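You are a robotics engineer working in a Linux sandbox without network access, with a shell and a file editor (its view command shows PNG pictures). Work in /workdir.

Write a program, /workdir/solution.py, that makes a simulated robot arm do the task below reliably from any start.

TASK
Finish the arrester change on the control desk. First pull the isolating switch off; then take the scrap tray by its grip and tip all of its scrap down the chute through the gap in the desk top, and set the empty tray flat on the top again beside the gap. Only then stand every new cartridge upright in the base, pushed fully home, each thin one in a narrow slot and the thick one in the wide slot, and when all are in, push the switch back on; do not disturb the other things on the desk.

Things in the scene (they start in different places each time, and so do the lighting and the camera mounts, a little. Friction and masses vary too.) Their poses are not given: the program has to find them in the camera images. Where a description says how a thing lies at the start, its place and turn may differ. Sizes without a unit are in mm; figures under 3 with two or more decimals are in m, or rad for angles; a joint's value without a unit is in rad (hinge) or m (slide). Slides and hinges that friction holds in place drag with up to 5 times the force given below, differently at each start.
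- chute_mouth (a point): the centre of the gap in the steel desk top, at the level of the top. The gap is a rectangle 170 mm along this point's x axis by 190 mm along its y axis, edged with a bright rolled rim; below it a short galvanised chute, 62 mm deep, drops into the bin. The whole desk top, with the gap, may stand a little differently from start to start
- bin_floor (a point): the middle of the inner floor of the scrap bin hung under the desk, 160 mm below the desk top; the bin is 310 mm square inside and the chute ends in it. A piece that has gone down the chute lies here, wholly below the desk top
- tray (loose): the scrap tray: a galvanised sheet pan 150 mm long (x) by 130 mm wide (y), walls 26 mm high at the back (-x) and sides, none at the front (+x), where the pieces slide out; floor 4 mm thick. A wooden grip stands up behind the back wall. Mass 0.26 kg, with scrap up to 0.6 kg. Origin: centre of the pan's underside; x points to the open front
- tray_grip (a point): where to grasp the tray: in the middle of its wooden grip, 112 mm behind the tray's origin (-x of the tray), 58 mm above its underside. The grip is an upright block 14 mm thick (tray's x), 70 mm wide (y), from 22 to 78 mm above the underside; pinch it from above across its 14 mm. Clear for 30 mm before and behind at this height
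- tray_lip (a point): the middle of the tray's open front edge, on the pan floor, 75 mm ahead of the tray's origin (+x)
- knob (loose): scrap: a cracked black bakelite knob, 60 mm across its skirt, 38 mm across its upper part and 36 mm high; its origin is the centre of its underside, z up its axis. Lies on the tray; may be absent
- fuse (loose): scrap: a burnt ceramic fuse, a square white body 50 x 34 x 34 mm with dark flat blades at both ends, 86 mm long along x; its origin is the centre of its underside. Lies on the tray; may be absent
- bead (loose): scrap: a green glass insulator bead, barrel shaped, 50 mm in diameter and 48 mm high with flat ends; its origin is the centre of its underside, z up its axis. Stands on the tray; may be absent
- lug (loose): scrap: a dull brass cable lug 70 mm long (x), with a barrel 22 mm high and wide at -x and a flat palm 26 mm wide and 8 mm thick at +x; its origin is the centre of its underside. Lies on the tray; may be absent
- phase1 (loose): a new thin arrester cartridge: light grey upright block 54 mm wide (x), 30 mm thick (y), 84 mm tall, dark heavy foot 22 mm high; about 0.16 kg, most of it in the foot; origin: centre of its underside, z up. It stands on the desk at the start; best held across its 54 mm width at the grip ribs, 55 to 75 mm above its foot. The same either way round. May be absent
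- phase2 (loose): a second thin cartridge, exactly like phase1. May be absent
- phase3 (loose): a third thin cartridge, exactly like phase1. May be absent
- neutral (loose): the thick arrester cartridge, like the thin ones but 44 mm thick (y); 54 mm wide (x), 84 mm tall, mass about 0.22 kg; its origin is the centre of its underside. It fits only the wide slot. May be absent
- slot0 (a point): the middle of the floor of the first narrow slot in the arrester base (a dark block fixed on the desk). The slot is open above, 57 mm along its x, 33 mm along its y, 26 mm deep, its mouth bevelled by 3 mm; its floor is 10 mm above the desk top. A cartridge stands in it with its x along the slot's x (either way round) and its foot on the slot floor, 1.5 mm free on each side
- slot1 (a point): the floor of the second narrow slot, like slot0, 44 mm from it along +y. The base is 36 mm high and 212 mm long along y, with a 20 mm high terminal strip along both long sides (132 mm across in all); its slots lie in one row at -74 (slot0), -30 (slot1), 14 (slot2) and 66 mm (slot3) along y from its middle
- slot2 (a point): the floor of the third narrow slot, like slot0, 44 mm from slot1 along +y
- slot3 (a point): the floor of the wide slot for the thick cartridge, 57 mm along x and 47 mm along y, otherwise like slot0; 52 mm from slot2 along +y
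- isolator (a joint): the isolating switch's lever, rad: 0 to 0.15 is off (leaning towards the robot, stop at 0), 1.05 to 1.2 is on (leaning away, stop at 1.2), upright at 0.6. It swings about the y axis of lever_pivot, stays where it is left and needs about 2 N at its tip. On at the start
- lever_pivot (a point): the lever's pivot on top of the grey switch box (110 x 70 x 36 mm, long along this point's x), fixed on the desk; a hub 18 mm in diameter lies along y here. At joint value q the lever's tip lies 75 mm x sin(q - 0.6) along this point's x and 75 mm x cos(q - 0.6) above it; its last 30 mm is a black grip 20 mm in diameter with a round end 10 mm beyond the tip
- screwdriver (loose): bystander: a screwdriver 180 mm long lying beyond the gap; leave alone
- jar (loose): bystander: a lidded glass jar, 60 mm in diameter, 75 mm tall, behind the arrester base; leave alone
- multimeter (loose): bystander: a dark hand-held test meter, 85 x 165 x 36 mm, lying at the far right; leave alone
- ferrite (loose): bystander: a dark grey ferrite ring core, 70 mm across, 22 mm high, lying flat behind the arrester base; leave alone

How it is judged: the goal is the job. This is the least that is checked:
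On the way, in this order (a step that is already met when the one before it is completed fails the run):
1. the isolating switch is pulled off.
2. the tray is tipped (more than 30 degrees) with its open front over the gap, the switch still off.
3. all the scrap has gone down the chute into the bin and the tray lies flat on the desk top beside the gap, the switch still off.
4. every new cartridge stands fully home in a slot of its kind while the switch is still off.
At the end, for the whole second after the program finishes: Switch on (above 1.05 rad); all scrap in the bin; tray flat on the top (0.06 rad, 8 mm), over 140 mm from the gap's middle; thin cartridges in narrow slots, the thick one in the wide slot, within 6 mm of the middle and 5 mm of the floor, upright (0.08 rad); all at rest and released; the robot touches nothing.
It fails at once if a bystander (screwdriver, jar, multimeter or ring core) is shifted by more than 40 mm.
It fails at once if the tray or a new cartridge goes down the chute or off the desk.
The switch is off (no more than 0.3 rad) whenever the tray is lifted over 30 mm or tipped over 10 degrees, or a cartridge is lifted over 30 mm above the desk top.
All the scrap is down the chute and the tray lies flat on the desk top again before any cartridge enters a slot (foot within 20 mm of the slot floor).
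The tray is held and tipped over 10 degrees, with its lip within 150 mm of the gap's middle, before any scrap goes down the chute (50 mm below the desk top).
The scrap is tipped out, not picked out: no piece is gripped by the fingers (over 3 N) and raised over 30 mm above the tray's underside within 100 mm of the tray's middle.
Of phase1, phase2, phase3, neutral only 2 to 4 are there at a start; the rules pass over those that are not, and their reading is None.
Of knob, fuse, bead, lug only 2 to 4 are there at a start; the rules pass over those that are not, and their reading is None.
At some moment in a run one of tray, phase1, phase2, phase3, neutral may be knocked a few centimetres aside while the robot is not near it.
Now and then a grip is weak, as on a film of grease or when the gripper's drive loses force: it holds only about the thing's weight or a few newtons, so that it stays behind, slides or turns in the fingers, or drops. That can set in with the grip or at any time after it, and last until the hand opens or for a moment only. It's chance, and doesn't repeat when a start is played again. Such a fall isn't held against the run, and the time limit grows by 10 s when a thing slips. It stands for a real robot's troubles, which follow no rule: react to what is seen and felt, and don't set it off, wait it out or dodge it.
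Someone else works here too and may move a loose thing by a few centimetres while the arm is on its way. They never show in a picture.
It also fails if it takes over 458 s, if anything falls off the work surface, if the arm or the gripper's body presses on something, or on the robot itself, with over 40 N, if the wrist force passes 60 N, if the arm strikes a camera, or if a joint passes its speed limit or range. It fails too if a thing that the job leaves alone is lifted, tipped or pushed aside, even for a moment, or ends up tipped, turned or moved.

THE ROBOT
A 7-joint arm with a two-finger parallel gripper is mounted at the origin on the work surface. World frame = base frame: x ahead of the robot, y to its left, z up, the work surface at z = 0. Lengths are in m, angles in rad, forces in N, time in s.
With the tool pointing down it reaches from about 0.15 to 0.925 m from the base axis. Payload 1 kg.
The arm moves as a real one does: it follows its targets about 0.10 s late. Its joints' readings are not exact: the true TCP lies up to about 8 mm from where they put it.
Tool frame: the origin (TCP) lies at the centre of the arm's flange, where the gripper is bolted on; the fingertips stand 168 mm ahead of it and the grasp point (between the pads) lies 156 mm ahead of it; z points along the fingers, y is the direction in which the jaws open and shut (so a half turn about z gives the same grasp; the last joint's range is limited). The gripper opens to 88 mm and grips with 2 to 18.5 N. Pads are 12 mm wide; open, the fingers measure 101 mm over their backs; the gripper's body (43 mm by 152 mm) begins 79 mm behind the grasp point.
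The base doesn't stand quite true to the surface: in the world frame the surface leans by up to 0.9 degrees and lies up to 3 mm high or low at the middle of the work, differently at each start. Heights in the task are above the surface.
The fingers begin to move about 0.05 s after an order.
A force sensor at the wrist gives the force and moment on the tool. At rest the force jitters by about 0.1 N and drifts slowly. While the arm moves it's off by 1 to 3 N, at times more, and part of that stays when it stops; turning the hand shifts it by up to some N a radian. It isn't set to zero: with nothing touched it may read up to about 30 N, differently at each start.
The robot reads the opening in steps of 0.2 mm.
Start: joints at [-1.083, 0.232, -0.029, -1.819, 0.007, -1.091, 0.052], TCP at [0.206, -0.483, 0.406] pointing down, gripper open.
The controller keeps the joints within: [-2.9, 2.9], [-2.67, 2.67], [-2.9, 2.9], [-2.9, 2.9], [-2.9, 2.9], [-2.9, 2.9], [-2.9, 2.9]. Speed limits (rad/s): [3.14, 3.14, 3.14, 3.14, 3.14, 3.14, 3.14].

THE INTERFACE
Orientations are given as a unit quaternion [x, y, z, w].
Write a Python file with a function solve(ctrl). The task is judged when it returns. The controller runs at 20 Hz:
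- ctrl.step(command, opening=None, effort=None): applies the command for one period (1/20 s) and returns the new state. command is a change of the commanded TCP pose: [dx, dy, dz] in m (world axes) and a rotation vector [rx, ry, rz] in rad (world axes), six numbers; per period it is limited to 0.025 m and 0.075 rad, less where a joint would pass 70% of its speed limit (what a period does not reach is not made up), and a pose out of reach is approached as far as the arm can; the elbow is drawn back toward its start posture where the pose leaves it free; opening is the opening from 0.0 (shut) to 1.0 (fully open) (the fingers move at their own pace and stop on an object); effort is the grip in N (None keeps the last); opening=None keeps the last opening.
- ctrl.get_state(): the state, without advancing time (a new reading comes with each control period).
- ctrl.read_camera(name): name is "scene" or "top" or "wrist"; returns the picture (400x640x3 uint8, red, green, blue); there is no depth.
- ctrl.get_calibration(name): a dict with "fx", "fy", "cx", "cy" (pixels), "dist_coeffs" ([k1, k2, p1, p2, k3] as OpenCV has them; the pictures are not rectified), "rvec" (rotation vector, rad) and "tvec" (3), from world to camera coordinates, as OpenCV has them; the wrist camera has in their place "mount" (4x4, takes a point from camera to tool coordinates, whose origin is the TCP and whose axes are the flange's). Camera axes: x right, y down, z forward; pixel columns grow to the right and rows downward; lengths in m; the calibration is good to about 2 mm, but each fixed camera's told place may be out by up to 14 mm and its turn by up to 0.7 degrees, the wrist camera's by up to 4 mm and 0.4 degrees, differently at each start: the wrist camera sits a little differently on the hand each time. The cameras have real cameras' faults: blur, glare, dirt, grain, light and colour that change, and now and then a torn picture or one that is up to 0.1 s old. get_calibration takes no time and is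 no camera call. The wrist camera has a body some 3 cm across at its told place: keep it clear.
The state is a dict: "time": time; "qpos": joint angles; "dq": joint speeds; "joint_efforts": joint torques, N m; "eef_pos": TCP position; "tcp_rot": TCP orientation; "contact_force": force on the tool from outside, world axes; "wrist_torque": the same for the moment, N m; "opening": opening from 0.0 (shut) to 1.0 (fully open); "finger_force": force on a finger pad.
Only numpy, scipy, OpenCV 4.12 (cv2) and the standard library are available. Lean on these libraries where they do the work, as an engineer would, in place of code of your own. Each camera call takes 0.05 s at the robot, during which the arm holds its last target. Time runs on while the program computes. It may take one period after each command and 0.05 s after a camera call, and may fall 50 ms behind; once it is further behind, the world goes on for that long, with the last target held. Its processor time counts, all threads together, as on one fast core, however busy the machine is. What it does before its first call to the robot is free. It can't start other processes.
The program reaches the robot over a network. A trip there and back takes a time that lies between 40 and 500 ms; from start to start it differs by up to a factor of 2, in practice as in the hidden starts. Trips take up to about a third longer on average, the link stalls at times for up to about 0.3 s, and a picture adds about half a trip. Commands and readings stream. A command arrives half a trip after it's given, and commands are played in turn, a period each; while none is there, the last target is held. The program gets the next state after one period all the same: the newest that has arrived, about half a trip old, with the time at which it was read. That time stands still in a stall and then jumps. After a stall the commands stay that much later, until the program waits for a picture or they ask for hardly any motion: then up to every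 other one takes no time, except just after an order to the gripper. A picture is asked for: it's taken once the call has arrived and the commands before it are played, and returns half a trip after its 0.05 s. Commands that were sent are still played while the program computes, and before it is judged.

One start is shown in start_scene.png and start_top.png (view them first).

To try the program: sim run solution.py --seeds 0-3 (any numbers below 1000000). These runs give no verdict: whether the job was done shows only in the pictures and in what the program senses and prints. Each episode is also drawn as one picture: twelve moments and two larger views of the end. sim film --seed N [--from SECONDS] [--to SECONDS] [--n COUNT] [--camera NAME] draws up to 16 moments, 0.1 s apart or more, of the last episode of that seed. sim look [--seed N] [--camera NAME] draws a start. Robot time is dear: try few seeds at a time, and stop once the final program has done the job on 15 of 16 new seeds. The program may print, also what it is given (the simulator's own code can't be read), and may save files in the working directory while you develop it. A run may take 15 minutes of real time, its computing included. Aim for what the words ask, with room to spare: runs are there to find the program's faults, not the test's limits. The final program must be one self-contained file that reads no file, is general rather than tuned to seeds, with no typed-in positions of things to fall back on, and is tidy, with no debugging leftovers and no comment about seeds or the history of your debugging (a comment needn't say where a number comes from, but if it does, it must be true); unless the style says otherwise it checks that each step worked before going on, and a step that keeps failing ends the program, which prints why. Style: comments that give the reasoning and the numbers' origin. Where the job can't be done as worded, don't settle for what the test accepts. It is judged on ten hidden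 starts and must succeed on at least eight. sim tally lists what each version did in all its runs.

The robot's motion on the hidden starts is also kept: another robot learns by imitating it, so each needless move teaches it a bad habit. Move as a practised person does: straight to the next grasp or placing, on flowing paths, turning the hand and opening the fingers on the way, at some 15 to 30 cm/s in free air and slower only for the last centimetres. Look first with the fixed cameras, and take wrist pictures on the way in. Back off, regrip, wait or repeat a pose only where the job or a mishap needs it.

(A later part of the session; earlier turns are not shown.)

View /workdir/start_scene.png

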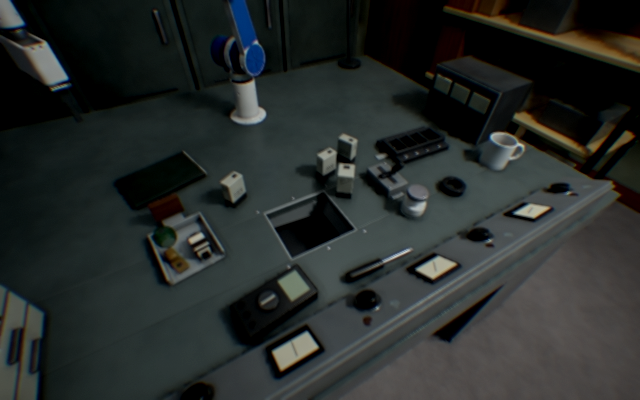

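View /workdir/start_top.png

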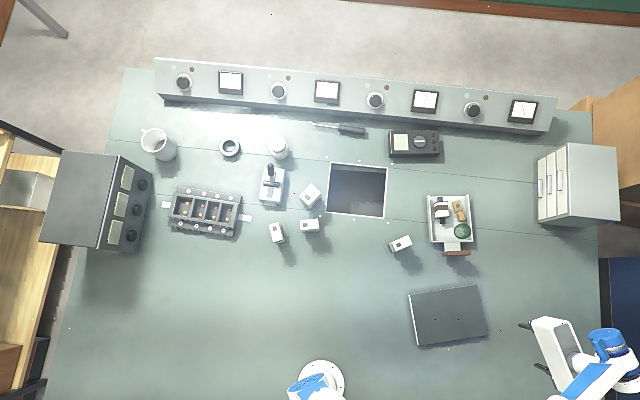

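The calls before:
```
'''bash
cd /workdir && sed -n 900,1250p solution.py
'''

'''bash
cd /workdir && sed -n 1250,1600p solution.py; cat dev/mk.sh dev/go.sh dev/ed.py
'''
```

```text
# ------------------------------------------------------------------------------ paths

def underside(box, pitch=0.03):
    """Points across the bottom of a box, closer together than any obstacle is wide."""
    xs, ys = (np.linspace(a, b, int(np.ceil((b - a) / pitch)) + 1) for a, b in box.T[:2])
    return np.array([(x, y, box[0, 2]) for x in xs for y in ys])


HAND_OUTLINE = np.vstack([underside(BODY_BOX), corners_of(BODY_BOX), corners_of(CAMERA_BOX)])
OPEN_HAND = np.vstack([underside(block(0, 0, -12, 0, 12, 101)), HAND_OUTLINE])
TRAY_UNDERSIDE = np.vstack([underside(PAN_BOX), underside(block(-97, 0, 0, 0, 44, 70))])


def room_for_hand(desk, bulks, hand, opening):
    """The hand's least clearance from the desk and the things on it."""
    fingers = [underside(b, 0.007) for b in finger_blocks(opening)]
    points = apply(hand, np.vstack([*fingers, HAND_OUTLINE]))
    return min(points[:, 2].min() - desk.height, *(np.maximum(b.distance(points), points[:, 2] - b.top).min() for b in bulks))


def clear_heights(desk, stances, body, without, headroom):
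    """For each stance, how high the hand must be for the points `body` to clear everything."""
    offsets = np.einsum("sij,pj->spi", Rotation.from_euler("ZYX", stances[:, 3:]).as_matrix(), body)
    points = stances[:, None, :3] + offsets
    tops = np.full(points.shape[:2], desk.height)
    for bulk in desk.obstacles(without):
        tops = np.where(bulk.distance(points) < 0.018 + bulk.doubt, np.maximum(tops, bulk.top), tops)
    return (tops - offsets[..., 2]).max(1) + headroom


def arch(heights):
    """The lowest outline without dips that stays above all the heights."""
    at = np.arange(len(heights))
    hull = cv2.convexHull(np.c_[np.r_[at, 0, at[-1]], np.r_[heights, -1, -1]].astype(np.float32), returnPoints=False)
    corners = np.union1d(hull[hull < len(at)], at[[0, -1]])
    return np.interp(at, corners, heights[corners])


def line(start, goal, bulge=0.0, pivot=(0, 0, 0)):
    """Stances that take the hand's point `pivot` straight from start to goal, or swing it `bulge` towards the robot."""
    share = np.linspace(0, 1, 25)[:, None]
    stances = start + share * (goal - start)
    offsets = Rotation.from_euler("ZYX", stances[:, 3:]).apply(np.array(pivot, float))
    stances[:, :3] += offsets[0] + share * (offsets[-1] - offsets[0]) - offsets
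    middle = (start[:2] + goal[:2]) / 2
    stances[:, :2] -= 4 * share * (1 - share) * bulge * middle / np.linalg.norm(middle)
    return stances


def line_past_gap(desk, start, goal):
    """The straightest way along which a thing that slips would not fall down the chute."""
    gap = Bulk(desk.gap, GAP_BOX)
    for bulge in np.arange(0, 0.2, 0.025):
        stances = line(start, goal, bulge)
        room = gap.distance(stances[:, :3])
        if room.min() > min(0.06, room[0] - 0.003, room[-1] - 0.003):
            break
    return stances


def route(desk, stances, body=OPEN_HAND, without=None, rise=0.0, speed=FREE, headroom=0.022):
    """A path that rises straight up, arches over what is in the way and comes down on the last stance."""
    heights = clear_heights(desk, stances, body, without, headroom)
    heights[[0, -1]] = np.maximum(heights[[0, -1]], stances[[0, -1], 2] + (rise, 0))
    arched = stances.copy()
    arched[:, 2] = arch(heights)
    return [(arched[0], NEAR)] + [(s, speed) for s in arched[1:]] + [(stances[-1], NEAR)]


# -------------------------------------------------------------------------------- job

def retry(step, tries, what):
    """Runs a step until it gets through without a mishap."""
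    for _ in range(tries):
        try:
            return step()
        except Mishap as mishap:
            print(f"{what}: {mishap}")
    raise Failure(f"{what} failed {tries} times")


class Work:
    """What the parts of the job share."""

    def __init__(self, arm, desk):
        self.arm, self.desk = arm, desk

    def fly(self, goal, opening, rise=0.03):
        """Takes the empty hand to the goal, setting the jaws once it is clear, and looks."""
        if np.abs(goal - self.arm.stance).max() > 0.004:
            hop = np.linalg.norm((goal - self.arm.stance)[:2]) < 0.06 and self.arm.stance[2] > goal[2] - 0.01
            first, *rest = route(self.desk, line(self.arm.stance, goal), rise=0.0 if hop else rise)
            self.arm.follow([first + (opening,), *rest])
        else:
            self.arm.jaws(opening)
            self.arm.hold(8)
        view = self.arm.look()
        self.arm.catch_up()
        return view

    def stand_aside(self):
        """Draws the arm back to the robot's right, out of the top camera's way, and looks from there."""
        goal = upright(apply(pose(yaw=-1.1), (0.42, 0, 0.24)), -1.1)
        self.arm.follow(route(self.desk, line(self.arm.stance, goal), rise=0.06))
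        self.arm.hold(3)
        return self.arm.look_from_top()

    def close(self):
        """The fingers take about as long to close as a picture takes, so the top camera is consulted meanwhile."""
        self.arm.jaws(0)
        self.arm.hold(2)
        return self.arm.look_from_top()

    def holds(self, width):
        return abs(self.arm.opening - width) < 0.004

    def weak(self):
        return self.arm.state["finger_force"] < 0.75 * FIRM

    def grip_alarm(self, width, force_too=True):
        """Three bad readings in a row; the first after closing may still show the fingers on their way."""
        bad = set()

        def alarm():
            if self.holds(width) and not (force_too and self.weak()):
                bad.clear()
            else:
                bad.add(self.arm.state["time"])
            return len(bad) >= 3

        return alarm

    def set_down(self, path, down, width):
        """Lowers a thing that may have slid in the fingers; returns False if it is gone. Shut, empty fingers
        would press on its top, so the readings are awaited 30 mm up, where it can no longer slide out.
        The grip is then eased, to let the pads slide down it if it hangs low."""
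        arm = self.arm

        def gone():
            return arm.opening < width - 0.004

        if path or arm.stance[2] > down[2] + 0.03:
            arm.follow(path + [(raised(down, 0.03), NEAR)], gone)
            arm.wait()
        if gone():
            return False
        arm.jaws(0, 12)
        arm.follow([(raised(down, min(0.006, arm.stance[2] - down[2])), 0.06), (down, CONTACT)])
        arm.hold(2)
        return True

    def press_alarm(self, limit):
        """A push that lasts: a short one may be the thing sliding into place."""
        rest, pushes = self.arm.force[2], []

        def alarm():
            pushes.append(self.arm.force[2] - rest)
            return pushes[-1] > 2 * limit or min(pushes[-3:]) > limit

        return alarm


NARROW = 0.05                         # opening for the lever and the tray's grip
LEVER_TOLERANCE = 0.12                # rad from the stop; the task allows 0.15


class SwitchWork(Work):
    def __init__(self, arm, desk):
        super().__init__(arm, desk)
        self.angle = LEVER_ON
        self.registered = False       # whether the top camera has been tied to the arm yet

    def lever_angle(self, view):
        """Where on its arc the lever's round end is seen."""
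        switch = self.desk.switch

        def grip(angle):
            tip = apply(switch, lever_tip(angle))
            sight, along = view.camera[:3, 3] - tip, tip - apply(switch, PIVOT_HEIGHT * Z)
            attitude = Rotation.align_vectors([sight, along], [Z, X], (np.inf, 1))[0]
            along = attitude.inv().apply(along)
            return LEVER[max(0, round(np.arctan2(along[2], along[0]) / 0.1))], rigid(attitude.as_rotvec(), tip)

        likely = sorted(map(grip, np.arange(LEVER_OFF - 0.08, LEVER_ON + 0.1, 0.06)), key=lambda g: view.score(*g, 5))
        match = best_of([refine(view, *g, np.array([0, 0, 20, 4, 4, 2]) * MM, (8, 4, 2)) for g in likely[-2:]])
        angles = np.arange(LEVER_OFF - 0.15, LEVER_ON + 0.15, 0.005)
        misses = np.linalg.norm(view.project(apply(switch, [lever_tip(a) for a in angles]))
                                - view.project(match.pose[None, :3, 3]), axis=1)
        if match.score < 0.55 or misses.min() > 16:
            raise Mishap("the lever is not to be seen")
        return np.clip(angles[misses.argmin()], LEVER_OFF, LEVER_ON)

    def at_lever(self, angle):
        switch = self.desk.switch
        yaw = min(reachable_yaws(switch[:3, 3], yaw_of(switch)), key=lambda y: abs(y - self.arm.stance[3]))
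        return upright(apply(switch, lever_tip(angle)) + MM * Z, yaw)

    def throw(self, goal):
        """Pinches the lever's round end, which can swivel between the pads, and follows its arc."""
        arm, desk = self.arm, self.desk
        view = self.fly(raised(self.at_lever(self.angle), 0.05), NARROW, 0.03 if self.registered else 0.0)
        match = find_near(view, SWITCH, desk.switch, 0.035, 0.1, 0.002, count=2)
        if match.score < 0.5:
            raise Mishap("the switch box is not to be seen")
        if not self.registered:
            # The top camera's error, up to 25 mm, is much the same all over the desk.
            error = match.pose[:3, 3] - desk.switch[:3, 3]
            desk.shift(error)
            arm.top_camera[:3, 3] += error
            self.registered = True
        desk.switch = match.pose
        self.angle = self.lever_angle(view)
        if abs(self.angle - goal) < LEVER_TOLERANCE:
            return
        beyond = goal + 0.06 * np.sign(goal - self.angle)           # 4.5 mm more, as the arm gives way under the drag
        arc = [self.at_lever(a) for a in np.linspace(self.angle, beyond, 14)]
        arm.follow([(raised(arc[0], 0.025), NEAR), (arc[0], NEAR)])
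        arm.jaws(0)
        arm.hold(5)
        arm.follow([(s, 0.1) for s in arc[1:-1]] + [(arc[-1], 0.05)])
        arm.hold(2)
        arm.jaws(NARROW)
        self.angle = goal                                           # where to look again, should it not be seen
        self.angle = self.lever_angle(arm.look(4))
        if abs(self.angle - goal) > LEVER_TOLERANCE:
            raise Mishap("the lever stopped short")


GRIP_THICKNESS = 14 * MM
TRAY_GRASP_HEIGHT = 48 * MM           # deep, so that the whole 40 mm pad bears the tray's moment
TRAY_LIFT = 0.045                     # the pads just clear the grip, so a tray that stays behind is neither dragged nor dropped
TIP_ANGLE = np.radians(52)            # steep enough for friction up to 1.25


class TrayWork(Work):
    def __init__(self, arm, desk):
        super().__init__(arm, desk)
        self.grasp = None             # the hand's pose in the tray's frame
        self.tare = None              # the wrist's force and moment with the hand empty
        self.poured = False
        self.dropped = False

    def plan(self):
        """Chooses the grasp; returns the tray's heading over the gap and the hand's yaws at the grasp and there.
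        Pouring to the left keeps the tray off the cartridges and is preferred; pouring away
        from the robot serves where the last joint cannot turn that far."""
        desk = self.desk
        options = []
        for heading, side, penalty in ((np.pi / 2, -1, 0.0), (0.0, -1, 2.0), (0.0, 1, 2.0)):
            end = yaw_of(desk.gap) + heading + side * np.pi / 2
            for yaw in reachable_yaws(apply(desk.tray, GRIP_X * X), yaw_of(desk.tray) + side * np.pi / 2, 2 * np.pi):
                options.append((abs(yaw - end) + 0.3 * abs(yaw - self.arm.stance[3]) + penalty, side, heading, yaw, end))
        _, side, heading, yaw, end = min(options)
        self.grasp = pose(GRIP_X, 0, TRAY_GRASP_HEIGHT, side * np.pi / 2)
        return heading, yaw, end

    def locate(self, view, radius, turn):
        """A tray that has slipped may rest on something or hang in the gap."""
        tray = self.desk.tray
        match = find_near(view, TRAY, pose(*tray[:2, 3], self.desk.height, yaw_of(tray)), radius, turn, 0.004, count=4)
        if self.dropped and match.score < 0.75:
            search = Search(view, tray[:2, 3] - radius, tray[:2, 3] + radius, 0.004, self.desk.height, 0.15)
            yaws = turns(yaw_of(tray) - min(turn, 0.6), yaw_of(tray) + min(turn, 0.6), 0.08)
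            peaks = [search.peaks(TRAY, [pose(z=z) @ yaw @ rigid((roll, pitch, 0)) for yaw in yaws])[0]
                     for pitch, roll, z in [(p, 0, z) for p in (-0.5, -0.25, 0.25, 0.5, 0.8) for z in (-0.02, 0.01, 0.04)]
                     + [(0, r, 0.065 * abs(r)) for r in (-0.6, -0.3, 0.3, 0.6)]]
            peaks.sort(key=lambda p: -p.score)
            match = best_of([refine(view, TRAY, p.pose, ANYHOW, (10, 8, 4, 2)) for p in [match] + peaks[:6]])
        return match

    def take(self):
        arm, desk = self.arm, self.desk
        heading, yaw, end = self.plan()
        hover = stance_of(desk.tray @ self.grasp @ pose(z=0.07), yaw)
        match = self.locate(self.fly(hover, NARROW), KNOCK, 0.7)
        if match.score < 0.55:
            match = self.locate(self.stand_aside(), 0.2, np.pi)
            if match.score > 0.55:
                desk.tray = match.pose
            raise Mishap("the tray is not where it was")
        desk.tray, self.tare = match.pose, (arm.force, arm.moment)
        at = stance_of(desk.tray @ self.grasp, yaw)
        if np.linalg.norm((stance_of(desk.tray @ self.grasp @ pose(z=0.07), yaw) - hover)[:2]) > 0.06 or not reachable(at):
            raise Mishap("the tray has been moved")
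        above = [stance_of(desk.tray @ self.grasp @ pose(z=z), yaw) for z in (0.058, 0.01)]
        if not arm.follow([(above[0], NEAR), (above[1], NEAR), (at, 0.07)], self.press_alarm(10)):
            raise Mishap("the fingers met something on the way down")
        desk.update_from_top(self.close())
        return heading, end

    def load_alarm(self):
        """A greasy grip shows only in the load. Lifted and level, a tray with scrap pulls with at
        least 3.5 N and 0.35 N m; the sensor drifts, so both must be missing for 0.2 s."""
        arm, missing = self.arm, [False]

        def alarm():
            tray = arm.hand @ inv(self.grasp)
            missing.append(tray[2, 3] > self.desk.tray[2, 3] + 0.02 and lean_of(tray) < 0.1
                           and self.tare[0][2] - arm.force[2] < 2.5 and (arm.moment - self.tare[1]) @ tray[:3, 1] < 0.15)
            return all(missing[-4:])

        return alarm

    def carry(self, path, laden=False):
        loose, unloaded = self.grip_alarm(GRIP_THICKNESS), self.load_alarm()
        if self.arm.follow(path, lambda: loose() or laden and unloaded()):
            return
        arm, desk = self.arm, self.desk
        self.dropped = True
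        tray = arm.hand @ inv(self.grasp)
        if arm.opening < GRIP_THICKNESS - 0.004 or not self.set_down(*self.way_down(urgent=True), GRIP_THICKNESS):
            desk.tray = pose(*tray[:2, 3], desk.height, yaw_of(tray))
        arm.jaws(NARROW)
        arm.hold(5)
        raise Mishap("the grip on the tray gave way")

    def pour(self, heading, end):
        """The lip goes 40 mm past the near rim, leaving 130 mm for the pieces to fall in, and stays low."""
        arm, desk = self.arm, self.desk
        lip = desk.gap @ pose(yaw=heading) @ pose(0.04 - GAP_SIZE[int(heading > 0)] / 2, 0, 0.02)
        tipped = np.array([stance_of(lip @ rigid(tilt * Y) @ pose(-LIP_X) @ self.grasp, end)
                           for tilt in np.linspace(0, TIP_ANGLE, 14)])
        body = apply(inv(self.grasp), TRAY_UNDERSIDE)
        tipped[:, 2] = np.maximum(tipped[:, 2], clear_heights(desk, tipped, body, TRAY, 0.018))
        # The first 12 degrees of tipping belong to the carry's arch, so that the hand need not dip before them.
        stances = np.vstack([line(arm.stance, tipped[0], pivot=inv(self.grasp)[:3, 3]), tipped[1:4]])
        self.carry(route(desk, stances, body, TRAY, TRAY_LIFT, 0.18, 0.018) + [(s, 0.1) for s in tipped[4:]], laden=True)
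        view = arm.look(4)
        self.poured = self.is_bare(view, self.in_hand(view))
        if not self.poured:
            print("pouring: scrap seems to be left on the tray, shaking it")
            self.carry([(tipped[-4], FREE), (tipped[-1], FREE)] * 2)
            arm.hold(10)

    def in_hand(self, view):
        """The tray's pose. If it has slid or swung between the pads, the grasp is corrected."""
        hand = self.arm.hand
        starts = [hand @ rigid(swing * Y) @ pose(z=-slide) @ inv(self.grasp)
                  for swing in np.arange(-6, 7) * 0.05 for slide in np.arange(7) * 0.006]
        starts.sort(key=lambda T: view.score(TRAY, T, 4))
        planned, *others = [refine(view, TRAY, T, np.array([0.04, 0.01, 0.01, 0.002, 0.004, 0.005]))
                            for T in [hand @ inv(self.grasp)] + starts[-2:]]
        match = best_of(others) if best_of(others).score > max(0.55, planned.score + 0.1) else planned
        grasp = inv(match.pose) @ hand
        if match.score > 0.55 and (grasp[2, 3] > TRAY_GRASP_HEIGHT + 0.004 or lean_of(grasp) > 0.05):
            self.grasp = grasp
        return match.pose

    def is_bare(self, view, tray):
        """Counts the points of a 2 mm grid over the pan's floor that lie on an edge. A shadow
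        along a wall can take a whole row of 60; scrap has outlines and markings on far more."""
```

```text
        along a wall can take a whole row of 60; scrap has outlines and markings on far more."""
        floor = apply(tray, MM * np.array(list(itertools.product(range(-54, 66, 2), range(-38, 39, 2), [4]))))
        floor = floor[~view.hidden(floor)]
        if len(floor) < 500:
            return False
        slope, noise = view.slopes[GREY]
        slope = view.sample(slope, floor)
        return np.sum(np.linalg.norm(slope, axis=1) > max(0.08, 2.5 * noise)) < 85

    def way_down(self, urgent=False):
        """The path to above the nearest clear place for the tray beside the gap, and the stance there.
        In urgency any clear place will do."""
        arm, desk = self.arm, self.desk
        now = stance_pose(arm.stance) @ inv(self.grasp)
        # The strip to the right of the gap, level with its near half, is free of the desk's other things.
        # At 250 mm from the gap the tray is still more than 140 mm from it after a knock.
        spots = [apply(desk.gap, (x, y, 0))[:2] for x in np.arange(-0.13, -0.04, 0.02) for y in np.arange(-0.41, -0.24, 0.02)]
        bulks = desk.obstacles(TRAY) + [Bulk(desk.gap, GAP_BOX)]

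        def cost(T):
            points = apply(T, TRAY_UNDERSIDE)
            room = min(b.distance(points).min() - b.doubt / 3 for b in bulks)
            return apart(T, now) + 20 * max(0, (0.008 if urgent else 0.045) - room)

        desk.tray = min((pose(*spot, desk.tray[2, 3], yaw_of(now)) for spot in spots + [now[:2, 3]] * urgent), key=cost)
        down = stance_of(desk.tray @ self.grasp, arm.stance[3])
        if apart(desk.tray, now) < 0.005:
            return [], down
        stances = line(arm.stance, raised(down, 0.03), pivot=inv(self.grasp)[:3, 3])
        return route(desk, stances, apply(inv(self.grasp), TRAY_UNDERSIDE), TRAY, speed=0.24), down

    def lies_beside_gap(self, match):
        return match.score > 0.45 and lean_of(match.pose) < 0.05 and apart(match.pose, self.desk.gap) > 0.17

    def empty(self):
        arm, desk = self.arm, self.desk
        heading, end = self.take()
        if not self.poured:
            self.pour(heading, end)
        else:
            self.carry([(raised(arm.stance, TRAY_LIFT), NEAR)])
        path, down = self.way_down()
        self.carry(path + [(raised(down, 0.006), NEAR), (raised(down, -0.002), CONTACT)])
        arm.hold(1)
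        arm.jaws(NARROW)
        view = arm.look()
        match = refine(view, TRAY, desk.tray, np.array([0.012, 0.012, 0.01, 0.003, 0.003, 0.003]), (10, 5, 2))
        if not self.lies_beside_gap(match):
            self.dropped = True
            raise Mishap("the tray does not lie flat beside the gap")
        self.poured = self.poured or self.is_bare(view, match.pose)
        if not self.poured:
            raise Mishap("scrap is still on the tray")


RIB_HEIGHT = 63 * MM                  # where the cartridges are held
FOOT_HOVER = 46 * MM                  # above the slot's floor; from here one picture shows both the foot and the slot
# Where to aim from the slot's middle: the middle as felt by touching the slot's walls, and a
# hair towards the robot, as the arm drifts outwards under load and slides off that rim by itself.
AIM = np.array([-0.7, 0.2, 0]) * MM
STOOD, LAID = [0 * X], [sign * np.pi / 2 * axis for axis in (X, Y) for sign in (-1, 1)]      # attitudes as rotation vectors

Grasp = namedtuple("Grasp", "stance opening width awkwardness")


class CartridgeWork(Work):
    def __init__(self, arm, desk):
        super().__init__(arm, desk)
        self.aim = AIM

    def slot_for(self, cartridge):
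        """The free slot furthest to the left, so that later cartridges need not pass over this one."""
        return self.desk.free_slots(cartridge.thickness)[-1]

    def yaw_at_slot(self, cartridge, yaw):
        """(cost, yaw): little turning from `yaw`, and the camera rather over the middle of the base."""
        slot = self.slot_for(cartridge)
        return min((abs(end - yaw) + 15 * np.sin(end) * SLOT_Y[slot] * MM, end)
                   for end in reachable_yaws(self.desk.slot_pose(slot)[:3, 3], yaw_of(self.desk.base) + np.pi / 2))

    def hover(self, cartridge):
        """Above the cartridge with the fingertips 26 mm clear of its top, or higher for a wider view."""
        middle = cartridge.middle
        if cartridge.handled or not cartridge.standing:
            return upright(np.r_[middle[:2], self.desk.height + 0.165], np.clip(self.arm.stance[3], -1.5, 1.5))
        yaw = min(reachable_yaws(middle, yaw_of(cartridge.pose) + np.pi / 2),
                  key=lambda y: abs(y - self.arm.stance[3]) + self.yaw_at_slot(cartridge, y)[0])
        return upright(middle + 0.08 * Z, yaw)

    def rib_grasp(self, cartridge):
        """(stance, opening) for the grasp across the width, or None if a neighbour is in the fingers' way."""
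        if not cartridge.standing:
            return None
        yaw = min(reachable_yaws(cartridge.middle, yaw_of(cartridge.pose) + np.pi / 2),
                  key=lambda y: 2 * abs(y - self.arm.stance[3]) + self.yaw_at_slot(cartridge, y)[0])
        bulks = self.desk.obstacles(cartridge)
        for aside, opening in itertools.product((0, 0.006, -0.006), (0.074, 0.066, 0.061)):
            stance = upright(apply(cartridge.pose, (0, aside, RIB_HEIGHT)), yaw)
            if room_for_hand(self.desk, bulks, stance_pose(stance), opening) > 0.002:
                return stance, opening
        return None

    def next_cartridge(self):
        """The nearest, but one that has fallen first and one that is hemmed in last."""
        return min(self.desk.loose, key=lambda c: np.linalg.norm(c.middle[:2] - self.arm.stance[:2])
                   + (-1 if c.handled else self.rib_grasp(c) is None) + 3 * c.put_off)

    def seat_next(self):
        if not self.desk.loose:                                     # the last one proved to be something else
            return
        cartridge = self.next_cartridge()
        self.find(cartridge)
        if cartridge.slot is not None:
            return
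        grasp = self.rib_grasp(cartridge)
        if grasp is None:
            self.stand_clear(cartridge)
            raise Mishap("a cartridge had to be put in the clear first")
        held = self.pick(cartridge, *grasp)
        self.insert(cartridge, self.bring_to_slot(cartridge, held))

    # ---- finding

    def find(self, cartridge):
        """Hovers over the cartridge and measures it."""
        desk = self.desk
        view = self.fly(self.hover(cartridge), STROKE, 0.04)
        desk.update_from_wrist(view, cartridge, 0.17 if cartridge.handled else 0.11)
        if cartridge.doubt and not self.find_fallen(cartridge, view):
            self.find_from_top(cartridge)
            raise Mishap("a cartridge is not where it was")
        for slot in desk.free_slots(cartridge.thickness):
            if self.is_home(cartridge.pose, slot):                  # it fell straight in
                cartridge.pose, cartridge.slot = desk.slot_pose(slot), slot
        if np.linalg.norm(cartridge.middle[:2] - self.arm.stance[:2]) > 0.12:
            raise Mishap("a cartridge has been moved")

    def find_fallen(self, cartridge, view):
        """Off the desk's level, or leaning, its distance is vague in one picture, so a second is taken 80 mm away."""
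        arm, desk = self.arm, self.desk
        desk.erase_others(view, cartridge)
        matches = fallen_candidates(view, cartridge.thickness, np.r_[arm.stance[:2], desk.height], 0.15,
                                    [cartridge.pose, *desk.wedged_poses()])
        if not matches or matches[0].score < 0.55:
            return False
        middle, hand = apply(matches[0].pose, HEIGHT / 2 * Z), arm.stance
        if np.linalg.norm(middle[:2] - hand[:2]) < 0.08:            # otherwise moving over it makes the distance
            across = stance_pose(hand)[:3, 1]
            middle = hand[:3] + 0.08 * across * np.sign(across @ (middle - hand[:3]))
        second = self.fly(np.r_[middle[:2], hand[2:]], STROKE, 0.0)
        for each in (view, second):
            each.blocked += [(desk.base, b) for b in BASE.blocks] + [(c.pose, c.box) for c in desk.cartridges if c.slot is not None]
        model, sight = FALLEN_CARTRIDGE[cartridge.thickness], view.camera[:3, 3]
        starts = [pose(*(m.pose[:3, 3] - sight) * share) @ m.pose for m in matches[:4] for share in (-0.06, 0, 0.06)]
        matches = [refine(view, model, T, ANYHOW, (12, 8, 4, 2), [second]) for T in starts]
        match = best_of([Match(None, 0.0)] + [m for m in matches if desk.has_room_for(cartridge, m.pose)])
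        if match.score < 0.62:
            return False
        cartridge.seen(match)
        return True

    def find_from_top(self, cartridge):
        """Only says where to hover next."""
        desk = self.desk
        view = self.stand_aside()
        desk.update_from_top(view)
        if cartridge.doubt:
            near = cartridge.middle if cartridge.lost_near is None else cartridge.lost_near
            desk.erase_others(view, cartridge)
            matches = fallen_candidates(view, cartridge.thickness, np.r_[near[:2], desk.height], 0.22,
                                        desk.wedged_poses(), desk.first_view)
            if matches and matches[0].score > 0.55:
                cartridge.pose, cartridge.lost_near = matches[0].pose, near
            elif cartridge.certain:
                cartridge.pose = pose(*near[:2], desk.height)
            else:
                desk.cartridges.remove(cartridge)                   # neither camera bears out the first sighting

    def is_home(self, T, slot):
        off = inv(self.desk.slot_pose(slot)) @ T
        return np.linalg.norm(off[:2, 3]) < 0.005 and off[2, 3] < 0.004 and lean_of(off) < 0.06

    # ---- carrying

    def pick(self, cartridge, stance, opening, speed=NEAR):
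        """Comes in along the fingers and grips; returns the cartridge's pose in the hand."""
        arm = self.arm
        hand = stance_pose(stance)
        before = stance_of(hand @ pose(z=0.05), stance[3])
        near = np.linalg.norm((before - arm.stance)[:2]) < 0.02 and np.abs(before - arm.stance)[3:].max() < 0.2
        path = [(before, NEAR)] if near else route(self.desk, line(arm.stance, before), without=cartridge, speed=0.2, headroom=0.01)
        arm.jaws(opening)
        if not arm.follow(path + [(stance, speed)], self.press_alarm(10)):
            arm.follow([(before, NEAR)])
            raise Mishap("the fingers met something on the way down")
        self.desk.update_from_top(self.close(), cartridge)
        cartridge.handled = True
        return inv(hand) @ cartridge.pose

    def in_hand(self, view, cartridge, held):
        """The cartridge's pose in the hand. Flat pads leave it free only to slide and to swing."""
        hand, model = self.arm.hand, CARTRIDGE[cartridge.thickness]
        match = refine(view, model, hand @ held, np.array([0.012, 0.004, 0.005, 0.002, 0.002, 0.003]))
        if match.score < 0.72:
            starts = [hand @ rigid(swing * Y) @ pose(x, 0, z) @ pose(0, held[1, 3], -RIB_HEIGHT, yaw_of(held))
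                      for swing in np.arange(-6, 7) * 0.1 for x in np.arange(-3, 4) * 0.003 for z in np.arange(-7, 8) * 0.004]
            starts.sort(key=lambda T: view.score(model, T, 4))
            other = best_of([refine(view, model, T, np.array([0.08, 0.004, 0.005, 0.002, 0.004, 0.005])) for T in starts[-8:]])
            if other.score > match.score + 0.1:
                match = other
        cartridge.pose = match.pose
        return inv(hand) @ match.pose

    def lost(self, cartridge):
        """The hand was moving, so its place is only where to start looking."""
        cartridge.lost_near = self.arm.hand[:3, 3]
        cartridge.pose, cartridge.doubt = pose(*cartridge.lost_near[:2], self.desk.height), KNOCK
        self.arm.jaws(STROKE)
        return Mishap("a cartridge slipped out of the fingers")

    def look_at_held(self, cartridge, settle):
        view = self.arm.look(settle)
        if not self.holds(WIDTH):
            raise self.lost(cartridge)
        return view

    def bring_to_slot(self, cartridge, held):
        """The last 20 mm are straight down: a sideways stop leaves the arm swaying by a millimetre."""
        arm, desk = self.arm, self.desk
        mind_force = True
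        for _ in range(6):
            goal = upright(desk.slot_pose(self.slot_for(cartridge))[:3, 3] + (FOOT_HOVER - held[2, 3]) * Z,
                           self.yaw_at_slot(cartridge, arm.stance[3])[1])
            # 50 mm straight up takes the fingers off a cartridge that stays behind without toppling it.
            rise = max(0.0, 0.05 - ((stance_pose(arm.stance) @ held)[2, 3] - desk.height))
            path = route(desk, line_past_gap(desk, arm.stance, raised(goal, 0.02)),
                         apply(held, underside(cartridge.box)), cartridge, rise) + [(goal, 0.1)]
            if arm.follow(path, self.grip_alarm(WIDTH, mind_force)):
                return held
            if not self.holds(WIDTH):
                raise self.lost(cartridge)
            if not (self.weak() and self.regrip(cartridge, held)):
                # With no room below, the slot is as near a safe place as any.
                held = self.in_hand(self.look_at_held(cartridge, 2), cartridge, held)
                mind_force = not self.weak()
        raise Failure("the grip on a cartridge keeps giving way")

    def regrip(self, cartridge, held):
        """Stands the cartridge on the desk straight below, if there is room, and grips it afresh."""
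        arm, desk = self.arm, self.desk
        now = stance_pose(arm.stance) @ held
        below = pose(*now[:2, 3], desk.height, yaw_of(now))
        if apart(below, cartridge.pose) < 0.01 and cartridge.pose[2, 3] < desk.height + 0.012:
            below[2, 3] = cartridge.pose[2, 3]                      # back where it was measured standing
        bulks, down = desk.obstacles(cartridge), stance_of(below @ inv(held), arm.stance[3])
        edge = apply(below, underside(cartridge.box, 0.01))
        if (min(b.distance(edge).min() for b in bulks + [Bulk(desk.gap, GAP_BOX)]) < 0.004
                or room_for_hand(desk, bulks, stance_pose(down), WIDTH + 0.008) < 0.001):
            return False
        print("seating: the grip is weak, taking it again")
        if not self.set_down([], down, WIDTH):
            raise self.lost(cartridge)
        cartridge.pose = below
        arm.jaws(WIDTH + 0.008)
        arm.hold(5)
        desk.update_from_top(self.close(), cartridge)
        return True

    # ---- seating

    def insert(self, cartridge, held):
        arm, desk = self.arm, self.desk
        slot, aim = self.slot_for(cartridge), self.aim.copy()
        for _ in range(7):
            view = self.look_at_held(cartridge, 4)
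            arm.catch_up()
            held = self.in_hand(view, cartridge, held)
            # Held by its last 10 mm it rocks in the pads, and the camera no longer sees its foot.
            if lean_of(held) > 0.25 or not 0.045 < -held[2, 3] < HEIGHT - 0.01:
                self.put_down(cartridge, held, WIDTH, self.landing(cartridge, held, WIDTH, arm.stance, STOOD))
                raise Mishap("a cartridge has shifted too far in the fingers")
            view.blocked += [(c.pose, c.box + np.outer((-1, 1), (MM, MM, MM))) for c in desk.cartridges]
            match = find_near(view, BASE, desk.base, 0.02, 0.04, 0.002, np.array([0.006, 0.006, 0.03, 0.01, 0.01, 0.004]))
            if match.score < 0.45:
                continue
            desk.base = match.pose
            half_turns = round((yaw_of(cartridge.pose) - yaw_of(desk.base)) / np.pi)
            home = desk.slot_pose(slot) @ pose(*aim, half_turns * np.pi)
            at = stance_of(home @ inv(held), arm.stance[3]) + arm.lag
            if np.linalg.norm((at - arm.stance)[4:]) > 0.045:       # it has swung: straighten it, then measure afresh
                arm.follow([(raised(at, FOOT_HOVER), 0.08)])
                continue
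            at[4:] = arm.stance[4:]                                 # a lesser lean is mostly measuring error
            at[:3] += home[:3, 3] - (stance_pose(at - arm.lag) @ held)[:3, 3]
            touch = self.enter(at, held)
            if touch is not None:
                print("seating: the cartridge caught on the slot's rim")
                touch = touch @ desk.base[:3, :3] / (WIDTH, cartridge.thickness * MM, np.inf)
                side = np.abs(touch).argmax()
                aim[side] -= 1.3 * MM * np.sign(touch[side])        # about the play on each side
            elif self.push_home(cartridge, at, held, slot):
                self.aim = (self.aim + aim) / 2                     # part of a miss comes back with the next cartridge
                return
            arm.follow([(raised(at, FOOT_HOVER), 0.1)])
        raise Failure("a cartridge does not go into its slot")

    def enter(self, at, held):
        """Lowers the foot 6 mm into the slot's mouth and feels whether it went in. The bevel hardly guides,
        and pressing on would swing the cartridge in the pads. Returns None, or where the foot caught."""
        arm = self.arm
        force, moment, foot = arm.force, arm.moment, (stance_pose(at - arm.lag) @ held)[2, 3]
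        arm.follow([(raised(at, 0.039), 0.06), (raised(at, 0.03), 0.045), (raised(at, 0.0195), CONTACT)])
        for _ in range(LATEST):
            push = arm.force - force
            if push[2] < 4 and (arm.hand @ held)[2, 3] < foot + 0.022:
                return None
            arm.hold(1)
        lever = (arm.hand @ held)[:3, 3] - arm.state["eef_pos"]
        return np.cross(Z, arm.moment - moment - np.cross(lever, push)) / max(push[2], 1)

    def push_home(self, cartridge, at, held, slot):
        """Presses 1.5 mm past the floor, checks in a picture that the cartridge is home, and lets go."""
        arm, desk = self.arm, self.desk
        arm.follow([(raised(at, 0.005), 0.06), (raised(at, -0.0015), CONTACT)], self.press_alarm(10))
        view = self.look_at_held(cartridge, 1)
        view.blocked += [(desk.base, b) for b in BASE.blocks] + [(c.pose, c.box) for c in desk.cartridges if c.slot is not None]
        match = refine(view, CARTRIDGE[cartridge.thickness], arm.hand @ held, np.array([0.01, 0.004, 0.005, 0.002, 0.002, 0.003]))
        if match.score < 0.5 or not self.is_home(match.pose, slot):
            print("seating: the cartridge is not home")
            return False
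        cartridge.pose, cartridge.slot = desk.slot_pose(slot), slot
        arm.jaws(0.074)
        arm.hold(2)
        return True

    # ---- putting a fallen, hemmed-in or badly held cartridge in the clear

    def clear_spots(self, cartridge):
        """Places on the robot's side of the gap with room all round, nearest first."""
        desk = self.desk
        spots = np.array([apply(desk.gap, (x, y, 0)) for x in np.arange(-0.28, -0.15, 0.03) for y in np.arange(-0.06, 0.4, 0.03)])
        room = np.min([b.distance(spots) for b in desk.obstacles(cartridge) + [Bulk(desk.gap, GAP_BOX)]], axis=0)
        return spots[np.argsort(np.linalg.norm(spots - cartridge.middle, axis=1) + 10 * np.maximum(0, 0.07 - room))]

    def landing(self, cartridge, held, width, start, tips):
        """The stance that lays the cartridge, held like this, in the clear in one of the attitudes `tips`."""
        bulks = self.desk.obstacles(cartridge)
        hands = [resting(tip, cartridge.thickness) @ inv(held) for tip in tips]
        hands = [turn @ hand for hand in hands if lean_of(hand) < 1.2 for turn in turns(0, 2 * np.pi - 0.5, 0.53)]
        for spot in self.clear_spots(cartridge)[:3] if hands else ():
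            stances = [stance_of(pose(*spot) @ hand, start[3]) for hand in hands]
cd /workdir; cat src/[a-z]_*.py > dev/logged.py; grep -v '^ *log(' dev/logged.py > solution.py
cd /workdir; sh dev/mk.sh; cat dev/logged.py $2 dev/wrap.py > dev/try.py
sim run dev/try.py --seeds $1 > dev/last.log; cat dev/last.log >> dev/all.log
python3 - <<'P'
import re,os
t=open('/workdir/dev/last.log').read()
for blk in re.split(r'(?m)^(?=seed \d+:)',t):
    m=re.match(r'seed (\d+):.*?KEY (\d+)',blk,re.S)
    if m: os.rename(f'/workdir/data/run_{m[2]}.pkl',f'/workdir/data/r{m[1]}.pkl')
P
cat dev/last.log
def sub(f,a,b):
    f='/workdir/src/'+f; t=open(f).read(); assert t.count(a)==1,(f,a,t.count(a)); open(f,'w').write(t.replace(a,b))
def between(f,a,b,new):
    f='/workdir/src/'+f; t=open(f).read(); assert t.count(a)==1,(f,a,t.count(a)); i=t.index(a); j=t.index(b,i); open(f,'w').write(t[:i]+new+t[j:])
V,A,D,F,J='c_vision.py','d_arm.py','e_desk.py','f_paths.py','g_job.py'
```

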